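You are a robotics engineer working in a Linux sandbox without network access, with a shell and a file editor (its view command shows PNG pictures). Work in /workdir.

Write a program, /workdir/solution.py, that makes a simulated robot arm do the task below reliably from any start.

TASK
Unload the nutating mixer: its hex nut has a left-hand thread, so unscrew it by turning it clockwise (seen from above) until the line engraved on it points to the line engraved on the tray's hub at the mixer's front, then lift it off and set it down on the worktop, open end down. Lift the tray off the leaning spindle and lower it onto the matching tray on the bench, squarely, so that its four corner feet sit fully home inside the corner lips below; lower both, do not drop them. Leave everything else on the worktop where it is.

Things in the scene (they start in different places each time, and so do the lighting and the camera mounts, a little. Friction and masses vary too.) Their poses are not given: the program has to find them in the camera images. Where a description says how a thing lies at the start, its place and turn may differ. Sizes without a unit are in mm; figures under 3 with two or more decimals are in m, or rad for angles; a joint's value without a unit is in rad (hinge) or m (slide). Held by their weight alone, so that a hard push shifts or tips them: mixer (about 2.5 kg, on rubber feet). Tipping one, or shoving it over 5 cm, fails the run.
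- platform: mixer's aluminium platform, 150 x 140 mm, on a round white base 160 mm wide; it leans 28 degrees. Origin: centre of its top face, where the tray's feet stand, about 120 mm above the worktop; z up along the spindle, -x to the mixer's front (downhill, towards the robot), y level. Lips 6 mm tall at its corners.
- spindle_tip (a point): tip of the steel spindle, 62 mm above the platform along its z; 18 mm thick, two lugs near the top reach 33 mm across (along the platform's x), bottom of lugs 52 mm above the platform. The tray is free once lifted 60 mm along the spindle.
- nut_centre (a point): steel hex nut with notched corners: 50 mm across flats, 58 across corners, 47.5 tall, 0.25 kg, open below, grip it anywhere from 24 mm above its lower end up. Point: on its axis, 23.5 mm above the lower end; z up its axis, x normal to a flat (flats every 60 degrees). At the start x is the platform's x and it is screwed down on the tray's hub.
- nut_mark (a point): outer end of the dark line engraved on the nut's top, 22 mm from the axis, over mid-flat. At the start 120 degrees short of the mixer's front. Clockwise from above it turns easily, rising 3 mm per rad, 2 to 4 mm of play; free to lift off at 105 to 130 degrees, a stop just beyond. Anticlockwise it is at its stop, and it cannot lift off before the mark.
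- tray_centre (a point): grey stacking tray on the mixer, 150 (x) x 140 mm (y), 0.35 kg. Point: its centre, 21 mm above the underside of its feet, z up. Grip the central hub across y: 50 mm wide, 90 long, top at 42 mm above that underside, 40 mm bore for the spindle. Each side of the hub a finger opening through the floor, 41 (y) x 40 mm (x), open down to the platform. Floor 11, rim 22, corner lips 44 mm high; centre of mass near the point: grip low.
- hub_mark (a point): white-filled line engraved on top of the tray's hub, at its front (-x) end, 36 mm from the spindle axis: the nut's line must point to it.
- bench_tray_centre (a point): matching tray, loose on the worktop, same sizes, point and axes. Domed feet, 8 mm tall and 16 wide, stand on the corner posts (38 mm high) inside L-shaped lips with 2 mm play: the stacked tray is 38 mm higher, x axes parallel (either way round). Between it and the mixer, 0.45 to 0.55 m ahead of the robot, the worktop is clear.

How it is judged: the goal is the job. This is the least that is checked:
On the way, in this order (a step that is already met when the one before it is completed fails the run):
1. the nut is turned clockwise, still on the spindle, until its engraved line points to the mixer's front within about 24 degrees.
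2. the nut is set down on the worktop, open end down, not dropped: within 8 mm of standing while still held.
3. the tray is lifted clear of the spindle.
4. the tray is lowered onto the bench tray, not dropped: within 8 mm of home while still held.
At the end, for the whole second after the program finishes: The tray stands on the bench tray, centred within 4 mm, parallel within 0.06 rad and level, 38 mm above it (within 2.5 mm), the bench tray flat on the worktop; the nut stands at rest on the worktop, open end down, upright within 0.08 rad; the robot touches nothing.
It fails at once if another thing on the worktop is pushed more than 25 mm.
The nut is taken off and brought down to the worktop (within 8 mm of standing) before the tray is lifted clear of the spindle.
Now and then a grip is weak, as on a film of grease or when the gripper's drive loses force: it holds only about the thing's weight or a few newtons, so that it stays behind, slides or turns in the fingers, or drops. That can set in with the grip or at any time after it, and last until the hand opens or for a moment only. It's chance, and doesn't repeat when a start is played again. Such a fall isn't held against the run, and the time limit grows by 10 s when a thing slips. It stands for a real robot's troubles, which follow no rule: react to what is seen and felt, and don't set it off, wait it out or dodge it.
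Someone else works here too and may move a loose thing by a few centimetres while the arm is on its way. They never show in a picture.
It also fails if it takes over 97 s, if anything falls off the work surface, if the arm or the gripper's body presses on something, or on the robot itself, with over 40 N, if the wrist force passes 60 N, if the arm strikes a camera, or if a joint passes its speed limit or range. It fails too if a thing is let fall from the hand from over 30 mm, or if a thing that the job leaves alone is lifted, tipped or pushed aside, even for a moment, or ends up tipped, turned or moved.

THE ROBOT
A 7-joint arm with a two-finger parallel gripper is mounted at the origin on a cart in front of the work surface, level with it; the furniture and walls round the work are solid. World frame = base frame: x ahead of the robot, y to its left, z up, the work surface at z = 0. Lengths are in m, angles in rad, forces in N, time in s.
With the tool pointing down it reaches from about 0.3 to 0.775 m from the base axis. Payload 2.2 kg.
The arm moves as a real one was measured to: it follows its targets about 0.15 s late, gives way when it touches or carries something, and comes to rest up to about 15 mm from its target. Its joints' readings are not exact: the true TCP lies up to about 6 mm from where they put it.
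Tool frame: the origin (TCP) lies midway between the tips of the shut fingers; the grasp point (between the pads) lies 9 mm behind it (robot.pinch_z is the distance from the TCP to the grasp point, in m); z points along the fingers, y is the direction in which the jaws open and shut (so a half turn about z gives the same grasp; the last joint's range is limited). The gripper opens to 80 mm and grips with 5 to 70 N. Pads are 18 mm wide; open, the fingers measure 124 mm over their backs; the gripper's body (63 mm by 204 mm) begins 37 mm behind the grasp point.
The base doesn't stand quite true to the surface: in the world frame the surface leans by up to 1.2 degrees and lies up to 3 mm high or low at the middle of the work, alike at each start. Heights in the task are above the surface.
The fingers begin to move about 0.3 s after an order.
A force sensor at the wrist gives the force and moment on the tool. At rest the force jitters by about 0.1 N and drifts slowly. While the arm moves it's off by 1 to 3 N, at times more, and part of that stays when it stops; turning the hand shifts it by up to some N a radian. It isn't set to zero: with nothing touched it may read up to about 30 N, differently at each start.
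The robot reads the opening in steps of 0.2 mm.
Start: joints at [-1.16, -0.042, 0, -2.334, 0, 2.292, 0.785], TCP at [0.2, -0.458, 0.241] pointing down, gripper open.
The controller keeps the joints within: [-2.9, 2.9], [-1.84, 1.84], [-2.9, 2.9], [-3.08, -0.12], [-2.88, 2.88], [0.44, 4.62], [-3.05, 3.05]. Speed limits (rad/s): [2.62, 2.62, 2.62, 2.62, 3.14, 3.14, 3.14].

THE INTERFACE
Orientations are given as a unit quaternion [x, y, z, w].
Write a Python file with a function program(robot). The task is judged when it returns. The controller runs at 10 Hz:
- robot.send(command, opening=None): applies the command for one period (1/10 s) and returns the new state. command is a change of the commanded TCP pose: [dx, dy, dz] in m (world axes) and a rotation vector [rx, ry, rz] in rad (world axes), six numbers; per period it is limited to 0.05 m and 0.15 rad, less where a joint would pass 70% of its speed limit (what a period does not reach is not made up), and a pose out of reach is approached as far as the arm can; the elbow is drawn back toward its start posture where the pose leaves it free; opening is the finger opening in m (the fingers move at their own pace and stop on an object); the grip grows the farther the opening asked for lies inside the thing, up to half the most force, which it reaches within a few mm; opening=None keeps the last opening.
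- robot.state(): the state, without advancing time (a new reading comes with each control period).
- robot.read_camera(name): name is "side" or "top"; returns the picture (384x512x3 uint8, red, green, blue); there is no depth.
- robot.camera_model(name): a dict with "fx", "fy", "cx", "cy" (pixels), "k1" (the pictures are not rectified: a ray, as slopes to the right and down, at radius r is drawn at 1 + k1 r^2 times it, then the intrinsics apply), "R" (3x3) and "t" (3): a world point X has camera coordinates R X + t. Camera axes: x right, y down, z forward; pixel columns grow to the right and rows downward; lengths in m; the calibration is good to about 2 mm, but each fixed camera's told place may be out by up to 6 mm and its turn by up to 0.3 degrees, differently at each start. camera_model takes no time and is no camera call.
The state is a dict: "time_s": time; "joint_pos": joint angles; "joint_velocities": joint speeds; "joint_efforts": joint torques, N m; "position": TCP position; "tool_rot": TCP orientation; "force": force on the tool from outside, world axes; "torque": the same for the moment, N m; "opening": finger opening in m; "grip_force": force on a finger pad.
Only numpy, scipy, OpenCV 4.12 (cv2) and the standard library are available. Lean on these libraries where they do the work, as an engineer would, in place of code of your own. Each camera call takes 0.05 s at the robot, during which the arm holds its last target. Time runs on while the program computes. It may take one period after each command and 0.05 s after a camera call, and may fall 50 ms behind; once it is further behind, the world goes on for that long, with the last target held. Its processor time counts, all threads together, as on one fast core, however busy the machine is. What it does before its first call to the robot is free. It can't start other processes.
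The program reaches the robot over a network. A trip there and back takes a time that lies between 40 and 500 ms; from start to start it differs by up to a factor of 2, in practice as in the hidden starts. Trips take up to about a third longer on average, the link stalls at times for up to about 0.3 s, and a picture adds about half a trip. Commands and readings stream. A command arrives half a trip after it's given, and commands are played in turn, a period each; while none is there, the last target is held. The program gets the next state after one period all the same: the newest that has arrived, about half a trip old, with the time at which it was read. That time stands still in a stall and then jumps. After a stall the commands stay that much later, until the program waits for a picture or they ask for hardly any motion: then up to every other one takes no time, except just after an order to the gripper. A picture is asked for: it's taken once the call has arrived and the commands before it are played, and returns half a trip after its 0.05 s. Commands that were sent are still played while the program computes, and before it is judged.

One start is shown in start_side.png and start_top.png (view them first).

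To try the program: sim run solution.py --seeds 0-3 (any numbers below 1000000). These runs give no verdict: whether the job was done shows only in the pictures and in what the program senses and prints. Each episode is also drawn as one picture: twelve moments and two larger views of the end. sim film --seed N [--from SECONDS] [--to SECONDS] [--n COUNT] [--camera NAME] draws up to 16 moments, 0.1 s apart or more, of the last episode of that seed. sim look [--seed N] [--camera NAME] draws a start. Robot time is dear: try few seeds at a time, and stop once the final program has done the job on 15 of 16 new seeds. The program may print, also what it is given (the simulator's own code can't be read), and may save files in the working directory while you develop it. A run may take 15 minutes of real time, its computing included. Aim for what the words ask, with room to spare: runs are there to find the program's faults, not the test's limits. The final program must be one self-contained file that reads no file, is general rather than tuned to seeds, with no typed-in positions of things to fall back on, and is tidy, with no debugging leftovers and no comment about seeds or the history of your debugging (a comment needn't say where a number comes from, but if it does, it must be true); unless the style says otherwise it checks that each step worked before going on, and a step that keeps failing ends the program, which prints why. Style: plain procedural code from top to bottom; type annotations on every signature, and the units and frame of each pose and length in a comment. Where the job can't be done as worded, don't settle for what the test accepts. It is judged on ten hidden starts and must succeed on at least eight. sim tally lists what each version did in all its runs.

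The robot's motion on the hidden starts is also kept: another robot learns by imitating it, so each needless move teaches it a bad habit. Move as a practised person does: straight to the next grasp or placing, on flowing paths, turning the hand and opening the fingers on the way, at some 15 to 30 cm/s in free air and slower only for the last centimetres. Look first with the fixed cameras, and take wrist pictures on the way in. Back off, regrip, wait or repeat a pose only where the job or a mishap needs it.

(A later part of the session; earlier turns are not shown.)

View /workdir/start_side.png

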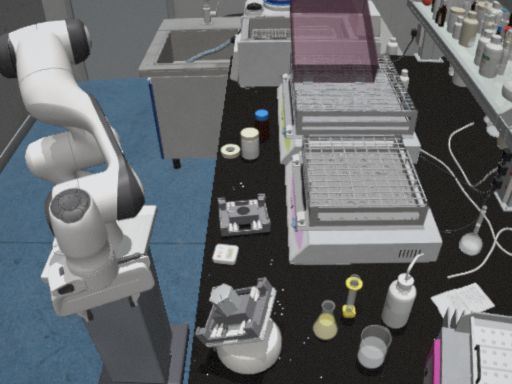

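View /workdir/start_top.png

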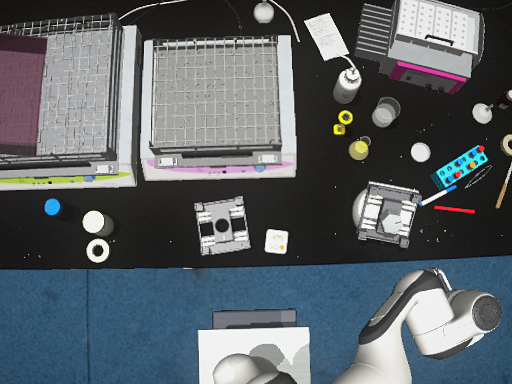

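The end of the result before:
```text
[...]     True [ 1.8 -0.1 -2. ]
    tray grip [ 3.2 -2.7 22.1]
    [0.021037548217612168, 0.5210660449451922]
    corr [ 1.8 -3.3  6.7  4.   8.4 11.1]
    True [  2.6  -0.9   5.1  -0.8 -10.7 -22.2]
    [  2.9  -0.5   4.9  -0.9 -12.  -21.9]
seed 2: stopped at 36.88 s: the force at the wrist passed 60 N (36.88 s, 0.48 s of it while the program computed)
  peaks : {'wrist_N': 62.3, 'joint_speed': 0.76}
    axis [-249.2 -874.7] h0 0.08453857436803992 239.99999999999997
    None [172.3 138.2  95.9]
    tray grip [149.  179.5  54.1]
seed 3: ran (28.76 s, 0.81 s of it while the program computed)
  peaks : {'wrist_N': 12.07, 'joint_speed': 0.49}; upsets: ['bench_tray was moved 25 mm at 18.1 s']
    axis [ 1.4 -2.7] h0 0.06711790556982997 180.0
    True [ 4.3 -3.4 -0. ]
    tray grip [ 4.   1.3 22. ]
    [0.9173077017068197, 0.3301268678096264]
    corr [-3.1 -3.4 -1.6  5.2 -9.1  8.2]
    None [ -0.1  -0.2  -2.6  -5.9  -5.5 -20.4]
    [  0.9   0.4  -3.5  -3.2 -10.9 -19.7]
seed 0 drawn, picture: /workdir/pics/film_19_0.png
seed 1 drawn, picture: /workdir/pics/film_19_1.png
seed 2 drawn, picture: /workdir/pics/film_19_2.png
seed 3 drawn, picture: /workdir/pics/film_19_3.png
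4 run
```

```bash
cd /workdir/dev; cat > show.py <<'E'
import pickle,sys,numpy as np
exec(open('p1_vision.py').read());exec(open('p2_arm.py').read())
np.set_printoptions(precision=1,suppress=True,linewidth=220,floatmode='fixed')
d=pickle.load(open(f'runs/{sys.argv[1]}.pkl','rb'));t0,t1,n=float(sys.argv[2]),float(sys.argv[3]),int(sys.argv[4])
f0=d['log'][0]['s']['force'];R=np.eye(4)
if len(sys.argv)>5: R=np.linalg.inv([k['M'] for i,k in d['notes'] if 'M' in k][0])
for i,l in enumerate(d['log']):
    s=l['s']
    if t0<=s['time_s']<=t1 and i%n==0:
        T=make_pose(Rotation.from_quat(s['tool_rot']).as_matrix(),s['position'])
        print(l['tag'][:8],'%.1f'%s['time_s'],(R@l['goal'])[:3,3]*1e3,(R@T)[:3,3]*1e3,np.degrees(difference(T,l['goal'])[3:]),'F',R[:3,:3]@(s['force']-f0),'%.1f %.0f'%(s['opening']*1e3,s['grip_force']),'tr',l['trim'][:3]*1e3,*((s['joint_pos'],l['q']) if 0 or len(sys.argv)==5 else ()))
E
python3 show.py 0 0 9 2
```

View /workdir/pics/film_19_1.png

```text
approach 0.8 [ 200.2 -456.5  240.2] [ 199.6 -458.3  240.2] [-0.1  0.0  0.4] F [0.0 0.0 0.0] 80.6 0 tr [0.0 0.0 0.0] [-1.2 -0.0  0.0 -2.3 -0.0  2.3  0.8] [-1.2 -0.0  0.0 -2.3  0.0  2.3  0.8]
approach 1.0 [ 204.6 -442.6  240.8] [ 199.7 -457.1  239.1] [-0.7  0.4  3.4] F [-0.2  0.2  0.8] 80.6 0 tr [ 0.0 -0.0  0.0] [-1.2 -0.0  0.0 -2.3 -0.0  2.3  0.8] [-1.2 -0.1  0.0 -2.4  0.0  2.3  0.9]
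approach 1.2 [ 212.9 -416.6  241.8] [ 206.1 -445.2  234.7] [-1.2  1.0  7.2] F [ 0.1 -0.0 -0.6] 79.9 0 tr [ 0.0 -0.0  0.0] [-1.2 -0.0  0.0 -2.4  0.0  2.3  0.8] [-1.1 -0.1  0.0 -2.4  0.0  2.3  1.0]
approach 1.4 [ 224.5 -380.2  243.2] [ 215.2 -419.1  235.2] [-1.6  1.4 10.3] F [ 0.6 -1.6 -0.7] 79.9 0 tr [ 0.0 -0.0  0.0] [-1.1 -0.1  0.0 -2.4  0.0  2.3  0.9] [-1.1 -0.2  0.1 -2.5  0.1  2.3  1.1]
approach 1.6 [ 238.8 -335.1  244.9] [ 226.4 -381.4  237.3] [-2.0  1.7 13.0] F [ 0.5 -0.2  1.7] 79.9 0 tr [ 0.0 -0.0  0.0] [-1.1 -0.2  0.1 -2.5  0.1  2.3  1.1] [-1.1 -0.3  0.1 -2.6  0.2  2.2  1.3]
approach 1.8 [ 255.4 -283.2  246.9] [ 240.6 -335.4  238.7] [-2.3  2.0 15.1] F [0.2 0.3 0.2] 79.9 0 tr [ 0.0 -0.0  0.0] [-1.1 -0.3  0.1 -2.6  0.2  2.2  1.3] [-1.0 -0.4  0.1 -2.7  0.3  2.2  1.5]
approach 2.0 [ 273.5 -226.1  249.1] [ 256.9 -283.2  240.4] [-2.6  2.3 16.8] F [2.4 0.4 0.5] 79.9 0 tr [ 0.0 -0.0  0.0] [-1.0 -0.4  0.1 -2.7  0.3  2.2  1.5] [-1.0 -0.5  0.2 -2.8  0.4  2.2  1.8]
approach 2.2 [ 292.8 -165.7  251.5] [ 275.2 -226.5  242.9] [-2.9  2.6 17.9] F [0.4 0.4 0.7] 79.9 0 tr [ 0.0 -0.0  0.0] [-1.0 -0.5  0.2 -2.8  0.4  2.2  1.8] [-0.9 -0.7  0.3 -2.9  0.6  2.2  2.1]
approach 2.4 [ 312.5 -103.7  253.9] [ 295.0 -166.1  247.7] [-3.0  2.8 18.6] F [ 1.7 -0.2 -1.9] 79.9 0 tr [ 0.0 -0.0  0.0] [-0.9 -0.6  0.3 -2.8  0.5  2.2  2.0] [-0.8 -0.8  0.4 -3.0  0.7  2.3  2.4]
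approach 2.6 [322.4 -72.7 255.1] [ 313.7 -103.4  251.8] [-1.4  2.5 12.4] F [1.6 0.3 0.0] 79.9 0 tr [ 0.0 -0.0  0.0] [-0.8 -0.7  0.4 -2.9  0.7  2.2  2.4] [-0.7 -0.8  0.4 -3.0  0.8  2.3  2.6]
approach 2.8 [332.2 -41.9 256.3] [321.5 -69.7 254.2] [-1.6  2.1 10.1] F [0.8 0.2 0.2] 79.9 0 tr [ 0.0 -0.0  0.0] [-0.7 -0.8  0.5 -3.0  0.8  2.3  2.6] [-0.6 -0.9  0.5 -3.0  0.8  2.4  2.9]
approach 3.0 [341.8 -11.6 257.4] [331.5 -41.8 255.2] [-1.3  2.0  9.6] F [ 1.6 -2.4  2.6] 79.9 0 tr [ 0.0 -0.0  0.0] [-0.7 -0.9  0.6 -3.0  0.9  2.3  2.8] [-0.5 -0.9  0.6 -3.0  0.9  2.4  3.1]
approach 3.2 [351.2  17.9 258.6] [341.7  -9.7 255.1] [-0.9  1.9  9.4] F [ 1.1 -2.1 -0.9] 79.9 0 tr [ 0.0 -0.0  0.0] [-0.7 -0.9  0.7 -3.0  1.0  2.3  2.9] [-0.5 -0.9  0.6 -3.0  0.9  2.5  3.3]
approach 3.4 [360.4  46.6 259.7] [355.6  29.7 260.3] [ 1.4  0.5 10.7] F [1.2 0.9 1.5] 79.9 0 tr [ 0.0 -0.0  0.0] [-0.7 -1.0  0.9 -2.9  1.2  2.2  3.0] [-0.4 -0.8  0.7 -3.0  0.9  2.5  3.5]
approach 3.6 [369.1  74.1 260.7] [352.9  40.2 266.2] [ 5.9  1.1 12.9] F [-0.4 -1.5 -1.8] 79.9 0 tr [ 0.0 -0.0  0.0] [-1.0 -1.3  1.0 -2.9  1.4  1.8  3.0] [-0.4 -0.8  0.8 -2.9  0.9  2.6  3.7]
approach 3.8 [377.4 100.3 261.8] [360.4  26.6 281.9] [ 6.9 -0.9 14.4] F [ 1.8 -2.1  0.7] 79.9 0 tr [ 0.0 -0.0  0.0] [-1.2 -1.6  1.0 -2.9  1.5  1.5  3.0] [-0.4 -0.8  0.8 -2.9  0.8  2.6  3.9]
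approach 4.0 [392.5 147.6 263.6] [369.6  -3.2 293.8] [-1.0 -0.9 20.9] F [ 0.0 -0.2  0.6] 79.9 0 tr [ 0.0 -0.0  0.0] [-1.4 -1.8  1.0 -2.9  1.6  1.4  3.0] [-0.4 -0.7  1.0 -2.8  0.8  2.6  4.3]
approach 4.2 [405.0 186.8 265.1] [369.1 -37.7 299.9] [-3.1 -0.4 24.3] F [ 0.5 -3.2  0.9] 79.9 0 tr [ 0.0 -0.0  0.0] [-1.5 -1.8  1.0 -2.8  1.6  1.3  3.0] [-0.5 -0.7  1.1 -2.7  0.7  2.6  4.6]
approach 4.4 [414.3 216.1 266.2] [362.0 -67.3 308.7] [-2.0 -1.1 25.8] F [-0.4 -1.9  0.1] 79.9 0 tr [ 0.0 -0.0  0.0] [-1.6 -1.8  1.0 -2.8  1.6  1.2  3.0] [-0.6 -0.7  1.2 -2.6  0.6  2.6  4.8]
approach 4.6 [421.5 233.4 263.8] [352.8 -86.8 314.6] [-1.4 -1.5 26.2] F [ 1.2 -2.7  0.1] 79.9 0 tr [ 3.9 15.0 -6.9] [-1.7 -1.8  0.9 -2.8  1.6  1.2  3.0] [-0.6 -0.7  1.3 -2.6  0.6  2.6  4.9]
approach 4.8 [436.9 234.1 236.0] [346.8 -98.8 314.3] [-0.8 -1.4 25.0] F [-0.2 -1.9  0.8] 79.9 0 tr [ 3.9 15.0 -6.9] [-1.8 -1.8  0.9 -2.8  1.6  1.2  3.0] [-0.8 -0.6  1.4 -2.6  0.5  2.7  5.0]
approach 5.0 [451.1 230.2 207.5] [ 353.6 -104.2  289.2] [ 0.8 -0.9 24.8] F [ 0.8 -1.8 -0.8] 79.9 0 tr [ 3.9 15.0 -6.9] [-1.8 -1.8  1.0 -2.8  1.6  1.2  3.0] [-0.9 -0.5  1.6 -2.6  0.4  2.8  5.1]
approach 5.2 [458.7 228.1 192.3] [ 364.1 -117.6  260.4] [-0.9  0.5 23.8] F [ 0.6 -3.3 -2.3] 79.9 0 tr [ 15.0  15.0 -10.9] [-1.7 -1.8  1.1 -2.8  1.7  1.3  3.0] [-1.0 -0.5  1.7 -2.6  0.4  2.9  5.1]
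approach 5.4 [462.6 227.1 184.5] [ 377.7 -116.9  256.4] [-3.2 -1.2 23.0] F [ 0.5 -1.5  0.4] 79.9 0 tr [ 15.0  15.0 -11.5] [-1.6 -1.6  1.2 -2.8  1.7  1.5  3.0] [-1.1 -0.5  1.7 -2.6  0.4  2.9  5.1]
grip 5.9 [462.6 227.1 184.5] [ 382.3 -116.0  236.3] [ 1.5 -2.3 21.6] F [ 0.7 -2.2  0.1] 72.3 0 tr [ 15.0  15.0 -11.5] [-1.6 -1.3  1.2 -2.8  1.7  1.8  3.0] [-1.1 -0.5  1.7 -2.6  0.3  2.9  5.1]
grip 6.1 [462.6 227.1 184.5] [ 382.1 -119.6  236.4] [ 0.9 -1.9 21.2] F [ 0.4 -1.5  0.1] 52.6 0 tr [ 15.0  15.0 -11.5] [-1.6 -1.3  1.2 -2.8  1.6  1.8  3.0] [-1.1 -0.5  1.7 -2.6  0.3  2.9  5.2]
grip 6.3 [462.6 227.1 184.5] [ 380.7 -123.4  236.5] [-0.2 -1.3 20.7] F [-0.1 -2.0 -0.1] 40.3 0 tr [ 15.0  15.0 -11.5] [-1.5 -1.2  1.2 -2.8  1.6  1.9  3.0] [-1.1 -0.4  1.7 -2.6  0.3  2.9  5.2]
grip 6.5 [462.6 227.1 184.5] [ 381.0 -121.3  235.9] [ 0.5 -1.5 20.9] F [-0.8 -1.9 -0.1] 40.1 0 tr [ 15.0  15.0 -11.5] [-1.5 -1.2  1.2 -2.8  1.6  1.9  3.0] [-1.1 -0.4  1.7 -2.6  0.2  2.9  5.2]
grip 6.7 [462.6 227.1 184.5] [ 380.9 -120.8  234.2] [ 1.4 -1.9 21.1] F [ 0.5 -1.5  0.2] 40.1 0 tr [ 15.0  15.0 -11.5] [-1.5 -1.1  1.2 -2.8  1.6  1.9  3.0] [-1.1 -0.4  1.7 -2.6  0.2  2.9  5.2]
grip 6.9 [462.6 227.1 184.5] [ 381.1 -120.6  234.2] [ 1.5 -1.9 21.1] F [-0.1 -1.3  0.1] 40.1 0 tr [ 15.0  15.0 -11.5] [-1.5 -1.1  1.2 -2.8  1.6  1.9  3.0] [-1.1 -0.4  1.7 -2.6  0.2  2.9  5.2]
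grip 7.1 [462.6 227.1 184.5] [ 381.2 -120.6  234.2] [ 1.5 -1.9 21.1] F [-0.0 -1.4 -0.0] 40.1 0 tr [ 15.0  15.0 -11.5] [-1.5 -1.1  1.2 -2.8  1.6  1.9  3.0] [-1.1 -0.4  1.7 -2.6  0.2  2.9  5.3]
grip 7.3 [462.6 227.1 184.5] [ 381.1 -120.6  234.2] [ 1.5 -1.9 21.1] F [ 0.2 -1.5 -0.0] 40.1 0 tr [ 15.0  15.0 -11.5] [-1.5 -1.1  1.2 -2.8  1.6  1.9  3.0] [-1.1 -0.4  1.7 -2.6  0.1  2.9  5.3]
turn 7.5 [452.4 183.6 190.7] [ 379.9 -122.2  234.1] [ 1.1 -1.6 21.4] F [1.4 0.7 0.0] 40.1 0 tr [ 15.0  15.0 -11.5] [-1.5 -1.1  1.2 -2.8  1.6  1.9  3.0] [-1.0 -0.4  1.5 -2.7  0.1  3.0  5.2]
turn 7.7 [442.2 140.2 196.9] [ 360.2 -159.3  233.9] [-1.2 -0.0 21.7] F [-0.7  0.1 -0.4] 40.1 0 tr [ 15.0  15.0 -11.5] [-1.6 -1.1  1.1 -2.8  1.5  1.9  2.9] [-0.8 -0.4  1.2 -2.8  0.1  3.0  5.2]
turn 7.9 [432.0  96.7 203.1] [ 346.9 -205.7  240.1] [-1.7  0.5 21.5] F [-0.2  0.7  1.5] 40.1 0 tr [ 15.0  15.0 -11.5] [-1.7 -1.0  1.1 -2.8  1.5  1.9  2.8] [-0.6 -0.4  1.0 -2.8  0.1  3.0  5.0]
turn 8.1 [421.8  53.3 209.4] [ 339.7 -248.6  252.8] [-1.9  0.4 21.0] F [ 0.0 -2.1  1.6] 40.1 0 tr [ 15.0  15.0 -11.5] [-1.8 -0.9  1.1 -2.7  1.4  2.0  2.7] [-0.5 -0.4  0.7 -2.9  0.1  3.0  4.9]
turn 8.3 [411.7   9.8 215.6] [ 330.3 -289.3  263.1] [-1.8  0.1 21.0] F [ 0.0 -2.4 -0.1] 40.1 0 tr [ 15.0  15.0 -11.5] [-1.9 -0.7  1.0 -2.6  1.3  2.1  2.7] [-0.4 -0.4  0.5 -2.9  0.1  3.0  4.8]
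turn 8.5 [401.5 -33.7 221.8] [ 320.7 -330.2  271.4] [-1.4 -0.1 21.2] F [-0.3  0.6  0.1] 40.1 0 tr [ 15.0  15.0 -11.5] [-2.0 -0.6  1.0 -2.6  1.1  2.1  2.7] [-0.3 -0.4  0.3 -3.0  0.1  3.0  4.7]
turn 8.7 [391.3 -77.1 228.0] [ 309.7 -371.0  277.6] [-1.5  0.1 22.6] F [ 0.2 -3.5  1.7] 40.1 0 tr [ 15.0  15.0 -11.5] [-2.0 -0.4  1.0 -2.5  1.0  2.2  2.7] [-0.3 -0.5  0.2 -3.0  0.1  3.0  4.5]
turn 8.9 [ 372.5 -162.0  235.7] [ 300.3 -414.3  286.6] [-2.0  0.1 24.3] F [-0.4 -1.3 -1.4] 40.1 0 tr [ 15.0  15.0 -11.5] [-2.0 -0.2  0.9 -2.4  0.8  2.2  2.7] [-0.3 -0.5 -0.1 -3.0  0.1  3.0  4.3]
```

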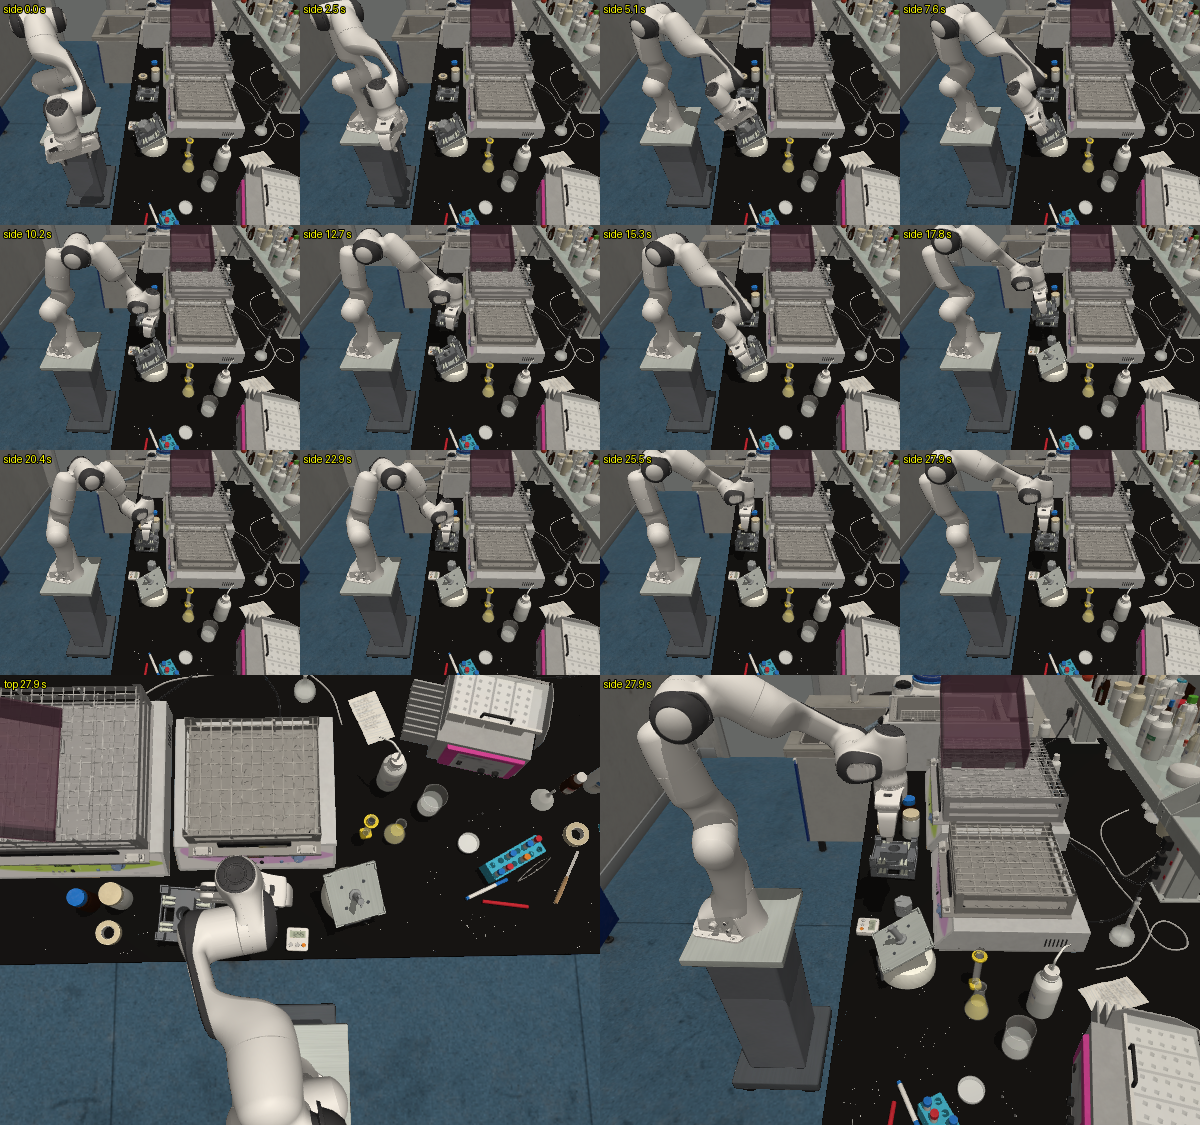

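```bash
cd /workdir/dev; cat > pics.py <<'E'
import pickle,sys,numpy as np
exec(open('p1_vision.py').read());exec(open('p2_arm.py').read())
rows=[]
idx=[int(a) for a in sys.argv[2].split(',')]
for seed in sys.argv[1].split(','):
  d=pickle.load(open(f'runs/{seed}.pkl','rb'))
  for n in('top','side'):
    P=[p for p in d['pics'] if p[1]==n];cam=make_camera(d[n]);row=[]
    for i in idx:
        _,_,I,s=P[i];c=np.round(project(cam,s['position']*(1,1,0)+(0,0,min(s['position'][2],.1))));r=70;k=3
        im=cv2.resize(cv2.getRectSubPix(I[:,:,::-1].copy(),(2*r+1,2*r+1),tuple(c)),None,fx=k,fy=k,interpolation=cv2.INTER_CUBIC)
        if len(sys.argv)>3:
          for sh,T in arm_bodies({'state':s}):
            for part in sh: cv2.polylines(im,[cv2.convexHull(np.int32((corner_pixels(cam,([part],T))-c+r+.5)*k))],True,(0,0,255))
        row.append(im)
    rows.append(np.hstack(row))
cv2.imwrite('z.png',np.vstack(rows))
E
python3 pics.py 1,3 2,4,5,6 1; python3 show.py 1 3 19 2 M;python3 show.py 1 19 25 2 | cut -c1-130
```

View /workdir/dev/z.png

```text
approach 3.2 [-58.8 -46.8 188.2] [-86.0 -68.0 199.4] [  5.4   2.8 -20.2] F [ 0.2  0.8 -1.9] 79.9 0 tr [ 0.0  0.0 -0.0]
approach 3.4 [-40.7 -32.3 179.5] [-65.0 -51.5 190.2] [  5.0   2.6 -18.5] F [ 0.3 -0.0 -0.1] 79.9 0 tr [ 0.0  0.0 -0.0]
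approach 3.6 [-25.1 -19.9 172.0] [-46.2 -35.1 181.7] [  4.3   2.3 -16.1] F [-1.3  1.5 -1.6] 79.9 0 tr [ 0.0  0.0 -0.0]
approach 3.8 [-12.7 -10.1 166.1] [-31.5 -20.9 173.6] [  3.3   1.8 -13.3] F [ 1.0  1.6 -0.3] 79.9 0 tr [ 0.0  0.0 -0.0]
approach 4.0 [ -4.2  -3.4 162.0] [-18.0 -10.6 167.9] [  2.0   1.1 -10.0] F [-1.7  2.3  0.6] 79.9 0 tr [ 0.0  0.0 -0.0]
approach 4.2 [ -0.2  -0.2 142.8] [ -8.6  -3.3 163.1] [ 1.0  0.8 -5.9] F [-0.9  1.2  0.3] 79.9 0 tr [ 0.2 -0.4  0.1]
approach 4.4 [  0.0  -0.0 105.8] [ -4.6   0.7 154.2] [ 0.4  0.3 -1.9] F [0.6 1.3 3.2] 79.9 0 tr [ 0.2 -0.4  0.1]
approach 4.6 [ 0.0  0.0 84.2] [ -7.0   4.7 122.1] [ 1.1  0.6 -0.3] F [-0.2  0.4  1.6] 79.9 0 tr [ 0.9 -0.7  0.5]
approach 4.8 [ 0.0  0.0 69.5] [-5.1  4.5 88.4] [0.7 1.3 0.4] F [-1.0  1.2  0.3] 79.9 0 tr [ 3.0 -1.7  1.4]
grip 5.0 [-0.0  0.0 67.0] [-0.6  1.8 71.9] [0.5 0.9 0.6] F [-0.4  1.1  0.9] 79.9 0 tr [ 3.8 -2.1  1.6]
grip 5.6 [-0.0  0.0 67.0] [ 1.3 -1.7 66.6] [0.3 0.3 0.3] F [-0.4  1.7  0.5] 53.4 0 tr [ 3.8 -2.1  1.6]
turn 5.8 [ 2.6 -1.6 66.8] [ 2.4 -2.0 66.8] [-0.0  0.1  0.9] F [-1.7  1.7 -0.7] 49.8 35 tr [ 3.8 -2.1  1.6]
turn 6.0 [ 2.4 -1.9 67.1] [ 2.4 -1.9 66.8] [-2.4 -0.7  5.6] F [-2.2  1.6  0.9] 49.8 35 tr [ 3.8 -2.1  1.6]
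turn 6.2 [ 2.4 -2.0 67.6] [ 2.6 -2.0 66.8] [-5.6 -1.7 12.0] F [-1.1  1.9  0.7] 49.8 35 tr [ 3.8 -2.1  1.6]
turn 6.4 [ 2.7 -2.0 68.3] [ 3.3 -1.9 66.8] [-8.0 -2.5 16.8] F [0.1 2.3 0.2] 49.8 35 tr [ 3.8 -2.1  1.6]
turn 6.6 [ 3.6 -1.9 69.1] [ 4.5 -1.9 66.9] [-9.7 -3.1 20.1] F [-1.6  1.7 -1.0] 49.8 35 tr [ 3.8 -2.1  1.6]
turn 6.8 [ 4.8 -2.2 69.9] [ 5.8 -2.7 67.8] [-10.7  -3.6  21.9] F [-1.4  2.1 -1.4] 49.8 35 tr [ 3.8 -2.1  1.6]
turn 7.0 [ 6.1 -2.7 70.8] [ 7.5 -3.6 68.6] [-11.0  -3.8  22.3] F [-2.4  1.3 -0.7] 49.8 35 tr [ 3.8 -2.1  1.6]
turn 7.2 [ 8.3 -3.9 71.6] [11.3 -5.0 69.7] [-10.7  -3.9  21.3] F [-2.1  1.3 -2.2] 49.8 35 tr [ 3.8 -2.1  1.6]
turn 7.4 [11.6 -5.1 72.2] [13.0 -6.2 70.5] [-9.6 -3.6 19.0] F [-2.2 -0.1 -0.9] 49.8 35 tr [ 3.8 -2.1  1.6]
turn 7.6 [13.0 -6.4 72.7] [13.8 -7.4 71.2] [-7.8 -2.8 15.2] F [-3.5  0.5 -1.8] 49.8 35 tr [ 3.8 -2.1  1.6]
turn 7.8 [13.7 -7.7 73.0] [13.9 -8.9 71.8] [-5.3 -1.9 10.0] F [-2.4  0.5 -0.5] 49.8 35 tr [ 3.8 -2.1  1.6]
turn 8.0 [13.8 -9.1 73.1] [ 13.6 -10.0  72.3] [-2.3 -0.9  4.0] F [-2.3  0.1 -1.4] 49.8 35 tr [ 3.8 -2.1  1.6]
carry 8.2 [13.7 -9.6 74.5] [ 13.5 -10.5  72.5] [-1.1 -0.6  1.6] F [-2.1  0.8 -2.3] 49.8 35 tr [ 3.6 -1.7  1.7]
carry 8.4 [13.7 -9.6 82.5] [ 13.5 -10.7  72.5] [-0.9 -0.5  1.3] F [-2.0  1.2 -2.0] 49.8 35 tr [ 3.4 -0.8  1.9]
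carry 8.6 [ 13.7  -9.6 107.9] [ 13.8 -11.1  73.8] [-0.9 -0.1  0.9] F [-3.5  3.9 -3.6] 49.8 35 tr [ 3.3 -0.7  2.0]
carry 8.8 [ 19.1   4.5 126.9] [ 17.4 -15.5  90.5] [-0.9 -2.0  0.4] F [-0.4 -0.9 -3.4] 49.8 35 tr [ 3.3 -0.7  2.0]
carry 9.0 [ 34.7  44.8 115.1] [ 26.0 -10.5 122.2] [ 0.7 -6.9  0.6] F [-2.8 -1.5 -1.3] 49.8 35 tr [ 3.3 -0.7  2.0]
carry 9.2 [55.6 98.9 97.3] [ 36.4  31.7 119.9] [ 2.0 -9.3  1.2] F [ 0.0 -0.1  0.3] 49.8 35 tr [ 3.3 -0.7  2.0]
carry 9.4 [ 72.2 153.8  70.3] [ 56.4  89.8 100.3] [ 2.3 -9.7  1.6] F [-2.2  1.7 -3.9] 49.8 35 tr [ 3.3 -0.7  2.0]
carry 9.6 [ 73.9 196.8  27.4] [ 74.4 149.1  80.1] [ 2.0 -8.3  1.8] F [-0.5  2.1 -0.5] 49.8 35 tr [ 3.3 -0.7  2.0]
carry 9.8 [ 60.7 215.2 -17.8] [ 75.4 195.6  41.1] [ 1.1 -5.0  1.6] F [ 2.7 -0.3 -0.1] 49.8 35 tr [ 3.3 -0.7  2.0]
carry 10.0 [ 39.7 214.4 -57.5] [ 62.9 219.2  -7.4] [ 0.5 -0.6  1.1] F [ 1.1  2.3 -2.5] 49.8 35 tr [ 3.3 -0.7  2.0]
carry 10.2 [ 23.3 213.6 -88.3] [ 39.8 215.9 -51.2] [0.5 0.3 0.6] F [ 0.2 -0.7 -1.3] 49.8 35 tr [ 3.3 -0.7  2.0]
carry 10.4 [  16.7  213.3 -100.7] [ 22.9 213.8 -84.2] [0.5 0.3 0.5] F [-1.1 -0.3 -3.3] 49.8 35 tr [ 4.1 -0.6  2.1]
touch 10.6 [  13.9  213.3 -106.0] [  16.9  213.8 -102.4] [0.4 0.2 0.5] F [-0.6  0.2 -4.1] 49.8 35 tr [ 4.1 -0.6  2.1]
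touch 10.8 [  11.0  213.3 -111.3] [  17.9  212.6 -104.9] [0.2 0.1 0.5] F [-0.6  0.7 -2.2] 49.8 35 tr [ 4.1 -0.6  2.1]
touch 11.0 [   8.2  213.3 -116.6] [  15.1  212.4 -108.2] [0.1 0.1 0.5] F [-0.7  0.4 -2.2] 49.8 35 tr [ 4.1 -0.6  2.1]
touch 11.2 [   5.4  213.3 -121.9] [  11.6  212.5 -113.9] [-0.0  0.0  0.6] F [ 2.9  1.3 14.7] 49.8 35 tr [ 4.1 -0.6  2.1]
release 11.8 [  10.1  213.5 -113.1] [  14.8  211.8 -113.9] [-0.2 -0.5  0.7] F [ 0.7  0.6 -0.2] 65.5 0 tr [ 4.1 -0.6  2.1]
totray 12.0 [  12.9  213.7 -107.8] [  14.4  212.2 -113.8] [-0.3 -0.5  0.8] F [ 1.2 -0.3 -0.6] 70.0 0 tr [ 3.5 -0.6  1.9]
totray 12.2 [ 31.8 214.5 -72.2] [  14.1  212.5 -113.4] [-0.3 -0.5  0.6] F [ 0.5  0.7 -0.5] 70.0 0 tr [ 3.5 -0.6  1.9]
totray 12.4 [ 60.7 215.8 -17.8] [ 32.5 208.9 -93.4] [-0.5 -1.2 -0.3] F [-0.3 -0.1  0.6] 70.0 0 tr [ 3.5 -0.6  1.9]
totray 12.6 [ 82.8 202.0  40.9] [ 69.1 207.4 -35.7] [-0.9  0.5 -2.6] F [ 2.4  0.5 -0.1] 70.0 0 tr [ 3.5 -0.6  1.9]
totray 12.8 [ 82.6 160.8  88.7] [ 96.6 203.8  30.9] [-1.0  4.9 -7.3] F [2.9 2.3 0.5] 70.0 0 tr [ 3.5 -0.6  1.9]
totray 13.0 [ 66.4 119.7 105.3] [ 95.6 165.6  82.6] [-0.9  6.5 -9.1] F [0.2 0.5 1.9] 70.0 0 tr [ 3.5 -0.6  1.9]
totray 13.2 [ 52.1  91.0 111.1] [ 73.1 117.6 108.7] [-0.5  5.4 -7.6] F [ 2.1 -0.7  2.5] 70.0 0 tr [ 3.5 -0.6  1.9]
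totray 13.4 [ 38.1  63.2 116.5] [ 55.2  92.9 109.0] [-0.5  5.3 -6.5] F [-0.5  0.5 -0.5] 70.0 0 tr [ 3.5 -0.6  1.9]
totray 13.6 [ 25.4  38.0 121.3] [ 42.5  64.5 112.9] [-0.6  5.1 -5.9] F [-0.2  0.2  0.4] 70.0 0 tr [ 3.5 -0.6  1.9]
totray 13.8 [ 14.9  17.1 122.0] [ 27.9  37.7 118.8] [-0.4  4.7 -5.1] F [ 0.6 -1.7 -1.6] 70.0 0 tr [ 2.9 -0.2  2.0]
totray 14.0 [  4.5  -3.5 108.6] [ 16.7  17.7 123.4] [-0.0  4.2 -4.5] F [ 0.1 -0.6 -0.1] 70.0 0 tr [2.5 0.1 2.2]
totray 14.2 [ 2.9 -6.6 71.3] [  5.8   3.4 120.6] [ 0.7  1.2 -1.8] F [0.4 0.2 2.9] 70.0 0 tr [2.5 0.1 2.2]
totray 14.4 [ 2.9 -6.6 40.7] [-1.7 -2.9 91.5] [ 1.2 -0.4  0.3] F [-1.2  0.7  0.4] 70.0 0 tr [3.3 0.1 2.4]
totray 14.6 [ 2.9 -6.6 25.6] [ 2.3 -1.8 49.9] [0.5 0.1 0.9] F [ 0.9  1.9 -0.7] 70.0 0 tr [ 4.4 -0.9  2.8]
grip 14.8 [ 2.9 -6.6 23.0] [ 3.8 -5.3 26.6] [-0.3  0.5  0.7] F [ 0.5  0.8 -0.5] 70.0 0 tr [ 4.6 -1.6  2.8]
grip 15.4 [ 2.9 -6.6 23.0] [ 6.1 -9.4 22.1] [-0.4  0.1  0.3] F [0.1 1.3 1.2] 49.8 35 tr [ 4.6 -1.6  2.8]
lift 15.6 [ 3.4 -7.1 25.4] [ 6.2 -9.5 22.1] [-0.4  0.0  0.2] F [-1.3  1.7  1.9] 49.8 35 tr [ 3.5 -1.1  2.6]
lift 15.8 [ 4.5 -8.0 30.8] [ 6.7 -9.7 22.4] [-0.3 -0.1  0.1] F [-1.6  1.8 -2.1] 49.8 35 tr [ 2.4 -0.5  2.5]
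lift 16.0 [ 5.6 -9.0 48.6] [  7.2 -10.7  24.6] [-0.2 -0.4  0.1] F [-2.0  1.0 -3.0] 49.8 35 tr [ 1.1 -0.0  2.3]
lift 16.2 [ 6.1 -9.4 77.9] [  7.9 -14.0  36.0] [-0.6 -0.5  0.4] F [-1.7  2.0 -4.5] 49.8 35 tr [ 1.1 -0.0  2.3]
lift 16.4 [  8.3  -0.0 104.2] [  9.9 -18.6  65.1] [-1.2 -1.4  0.2] F [-1.2  1.3 -3.1] 49.8 35 tr [ 1.1 -0.0  2.3]
lift 16.6 [ 15.1  28.5 114.1] [ 12.8 -12.0  96.1] [-1.0 -3.3  1.2] F [-1.7 -0.1 -2.6] 49.8 35 tr [ 1.1 -0.0  2.3]
lift 16.8 [ 25.4  72.0 105.9] [ 18.5  16.2 112.0] [-0.4 -4.7  2.6] F [-1.4  0.9 -4.2] 49.8 35 tr [ 1.1 -0.0  2.3]
lift 17.0 [ 38.2 126.2  95.1] [ 26.2  60.9 107.4] [ 0.6 -5.0  3.9] F [-1.2  0.4 -3.0] 49.8 35 tr [ 1.1 -0.0  2.3]
lift 17.2 [ 52.5 186.7  83.0] [ 38.9 116.0  94.3] [ 1.0 -5.0  4.7] F [-2.2 -0.4 -5.0] 49.8 35 tr [ 1.1 -0.0  2.3]
lift 17.4 [ 67.4 249.4  70.5] [ 55.7 177.0  82.9] [ 0.6 -6.3  4.9] F [-2.2 -0.0 -3.7] 49.8 35 tr [ 1.1 -0.0  2.3]
lift 17.6 [ 81.7 310.0  58.4] [ 67.0 243.0  74.3] [ 0.4 -6.4  5.2] F [-2.7  0.5 -2.8] 49.8 35 tr [ 1.1 -0.0  2.3]
lift 17.8 [ 94.5 364.0  47.6] [ 80.7 303.2  65.9] [ 0.3 -6.2  4.8] F [-0.8  1.7 -3.4] 49.8 35 tr [ 1.1 -0.0  2.3]
lift 18.0 [104.7 407.4  39.0] [ 93.2 358.7  55.0] [ 0.5 -5.5  4.2] F [-0.6  2.6 -4.0] 49.8 35 tr [ 1.1 -0.0  2.3]
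lift 18.2 [106.0 435.5  23.1] [103.9 404.0  44.5] [ 0.7 -4.3  3.2] F [-0.6  1.9 -2.6] 49.8 35 tr [ 1.1 -0.0  2.3]
lift 18.4 [ 88.0 443.8 -16.7] [109.5 435.5  32.4] [ 0.9 -2.9  1.9] F [ 1.2  1.8 -1.7] 49.8 35 tr [ 1.1 -0.0  2.3]
lift 18.6 [ 69.4 443.0 -51.8] [ 88.4 444.1  -2.2] [-0.1 -0.2  0.9] F [-1.3  0.7 -3.0] 49.8 35 tr [ 1.1 -0.0  2.3]
hover 18.8 [ 66.2 442.8 -57.7] [ 60.3 443.0 -49.3] [-0.1  1.2  0.6] F [-1.8  1.3 -4.4] 49.8 35 tr [3.1 0.3 2.2]
hover 19.0 [460.3 275.8 104.0] [456.2 274.7  93.1] [0.0 0.9 0.5] F [-0.4  0.8 -4.5] 49.8 35 tr [5.5 1.0 3.9] [ 0.2  0.4  0.4 -2.3 
lower 19.8 [460.1 276.3  99.9] [466.2 278.3 105.5] [-0.0 -1.0  0.8] F [ 0.4  0.7 -3.8] 49.8 35 tr [3.9 0.2 3.9] [ 0.2  0.3  0.3 -2
lower 20.0 [459.5 277.3  90.4] [464.3 276.6 102.7] [-0.3 -0.6  0.9] F [ 0.6  1.1 -2.9] 49.8 35 tr [ 2.2 -0.4  3.8] [ 0.2  0.3  0.3
lower 20.2 [458.9 278.4  79.8] [458.5 274.8  91.8] [-0.9  0.4  0.7] F [ 0.3  1.2 -3.1] 49.8 35 tr [ 1.6 -0.3  3.8] [ 0.2  0.4  0.3
lower 20.4 [458.4 279.1  72.5] [457.4 276.2  81.8] [-0.9  0.4  0.6] F [ 0.3  0.7 -3.5] 49.8 35 tr [2.0 0.3 3.9] [ 0.3  0.4  0.3 -2
lower 20.6 [458.3 279.2  71.4] [458.3 277.8  74.8] [-0.6 -0.0  0.2] F [ 0.5  0.4 -3.8] 49.8 35 tr [2.3 0.8 3.9] [ 0.3  0.4  0.2 -2
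touch 20.8 [458.3 279.3  67.4] [459.2 279.2  73.5] [-0.1 -0.2 -0.4] F [ 0.2  0.6 -3.5] 49.8 35 tr [2.3 0.8 3.9] [ 0.3  0.4  0.2 -2
touch 21.0 [458.3 279.4  63.4] [459.5 279.5  72.5] [-0.1 -0.3 -0.7] F [ 0.4  0.6 -3.4] 49.8 35 tr [2.3 0.8 3.9] [ 0.3  0.4  0.2 -2
touch 21.2 [458.3 279.5  59.4] [459.0 279.6  68.0] [-0.1 -0.3 -1.0] F [ 0.5  0.6 -3.8] 49.8 35 tr [2.3 0.8 3.9] [ 0.3  0.4  0.2 -2
touch 21.4 [458.3 279.6  55.4] [459.5 278.9  66.7] [-0.1 -0.3 -1.2] F [ 0.1 -0.6  0.6] 49.8 35 tr [2.3 0.8 3.9] [ 0.4  0.4  0.2 -2
touch 21.6 [458.2 279.6  51.4] [460.1 278.1  65.3] [-0.2 -0.4 -1.2] F [ 0.8 -1.5  1.5] 49.8 35 tr [2.3 0.8 3.9] [ 0.4  0.4  0.2 -2
touch 21.8 [458.2 279.7  47.4] [460.9 278.4  62.4] [-0.0 -0.6 -1.3] F [-0.9 -2.1  5.9] 49.8 35 tr [2.3 0.8 3.9] [ 0.4  0.4  0.2 -2
touch 22.0 [458.2 279.7  47.4] [461.0 278.5  62.2] [-0.1 -0.7 -1.3] F [-2.8 -3.3 11.8] 49.8 35 tr [2.3 0.8 3.9] [ 0.4  0.4  0.1 -2
release 22.6 [458.2 279.7  62.3] [461.5 279.0  62.3] [-0.0 -0.7 -1.2] F [-2.8 -3.1 11.5] 49.8 35 tr [2.3 0.8 3.9] [ 0.4  0.4  0.1 
release 22.8 [458.2 279.7  62.3] [461.7 279.4  63.1] [ 0.1 -0.7 -1.3] F [ 1.0 -0.3 -1.9] 49.8 35 tr [2.3 0.8 3.9] [ 0.4  0.4  0.1 
release 23.0 [458.2 279.7  62.3] [460.6 280.4  62.8] [ 0.1 -0.6 -1.3] F [0.6 0.9 0.7] 56.0 0 tr [2.3 0.8 3.9] [ 0.4  0.4  0.1 -2.3
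leave 23.2 [458.2 279.7  67.4] [460.0 281.1  62.6] [ 0.1 -0.6 -1.3] F [0.5 1.1 0.4] 69.5 0 tr [2.1 0.6 3.9] [ 0.4  0.4  0.1 -2.3 -
leave 23.4 [458.2 279.7 100.3] [460.8 281.0  63.9] [ 0.2 -0.7 -1.3] F [-0.1  0.4 -0.4] 70.0 0 tr [2.1 0.6 3.9] [ 0.4  0.4  0.1 -2.
leave 23.6 [458.2 279.7 144.3] [464.8 282.8  88.2] [ 0.4 -1.2 -1.2] F [-1.0  1.0 -0.5] 70.0 0 tr [2.1 0.6 3.9] [ 0.4  0.4  0.1 -2.
leave 23.8 [458.2 279.7 177.1] [468.5 282.0 141.2] [ 0.4 -1.8 -1.3] F [ 1.0 -0.6  1.1] 70.0 0 tr [2.1 0.6 3.9] [ 0.4  0.3  0.1 -2.
leave 24.0 [458.2 279.7 182.3] [466.4 283.1 186.3] [ 0.5 -2.2 -1.2] F [1.6 2.5 2.5] 70.0 0 tr [0.6 0.3 3.7] [ 0.4  0.2  0.1 -2.3 -
leave 24.6 [458.2 277.2 183.6] [461.7 281.4 190.2] [ 0.1 -1.3 -1.0] F [0.5 1.1 0.1] 70.0 0 tr [0.1 0.1 2.6] [ 0.4  0.1  0.1 -2.3 -
leave 24.8 [458.2 258.9 192.7] [460.3 279.4 188.3] [-0.0 -1.0 -0.9] F [ 0.9  2.2 -0.6] 70.0 0 tr [-0.4 -0.1  1.5] [ 0.4  0.1  0.1 
leave 25.0 [458.2 227.9 208.2] [462.4 261.9 185.7] [-0.5 -0.3 -1.2] F [ 1.3  0.4 -1.7] 70.0 0 tr [-0.4 -0.1  1.5] [ 0.4  0.1  0.1
```

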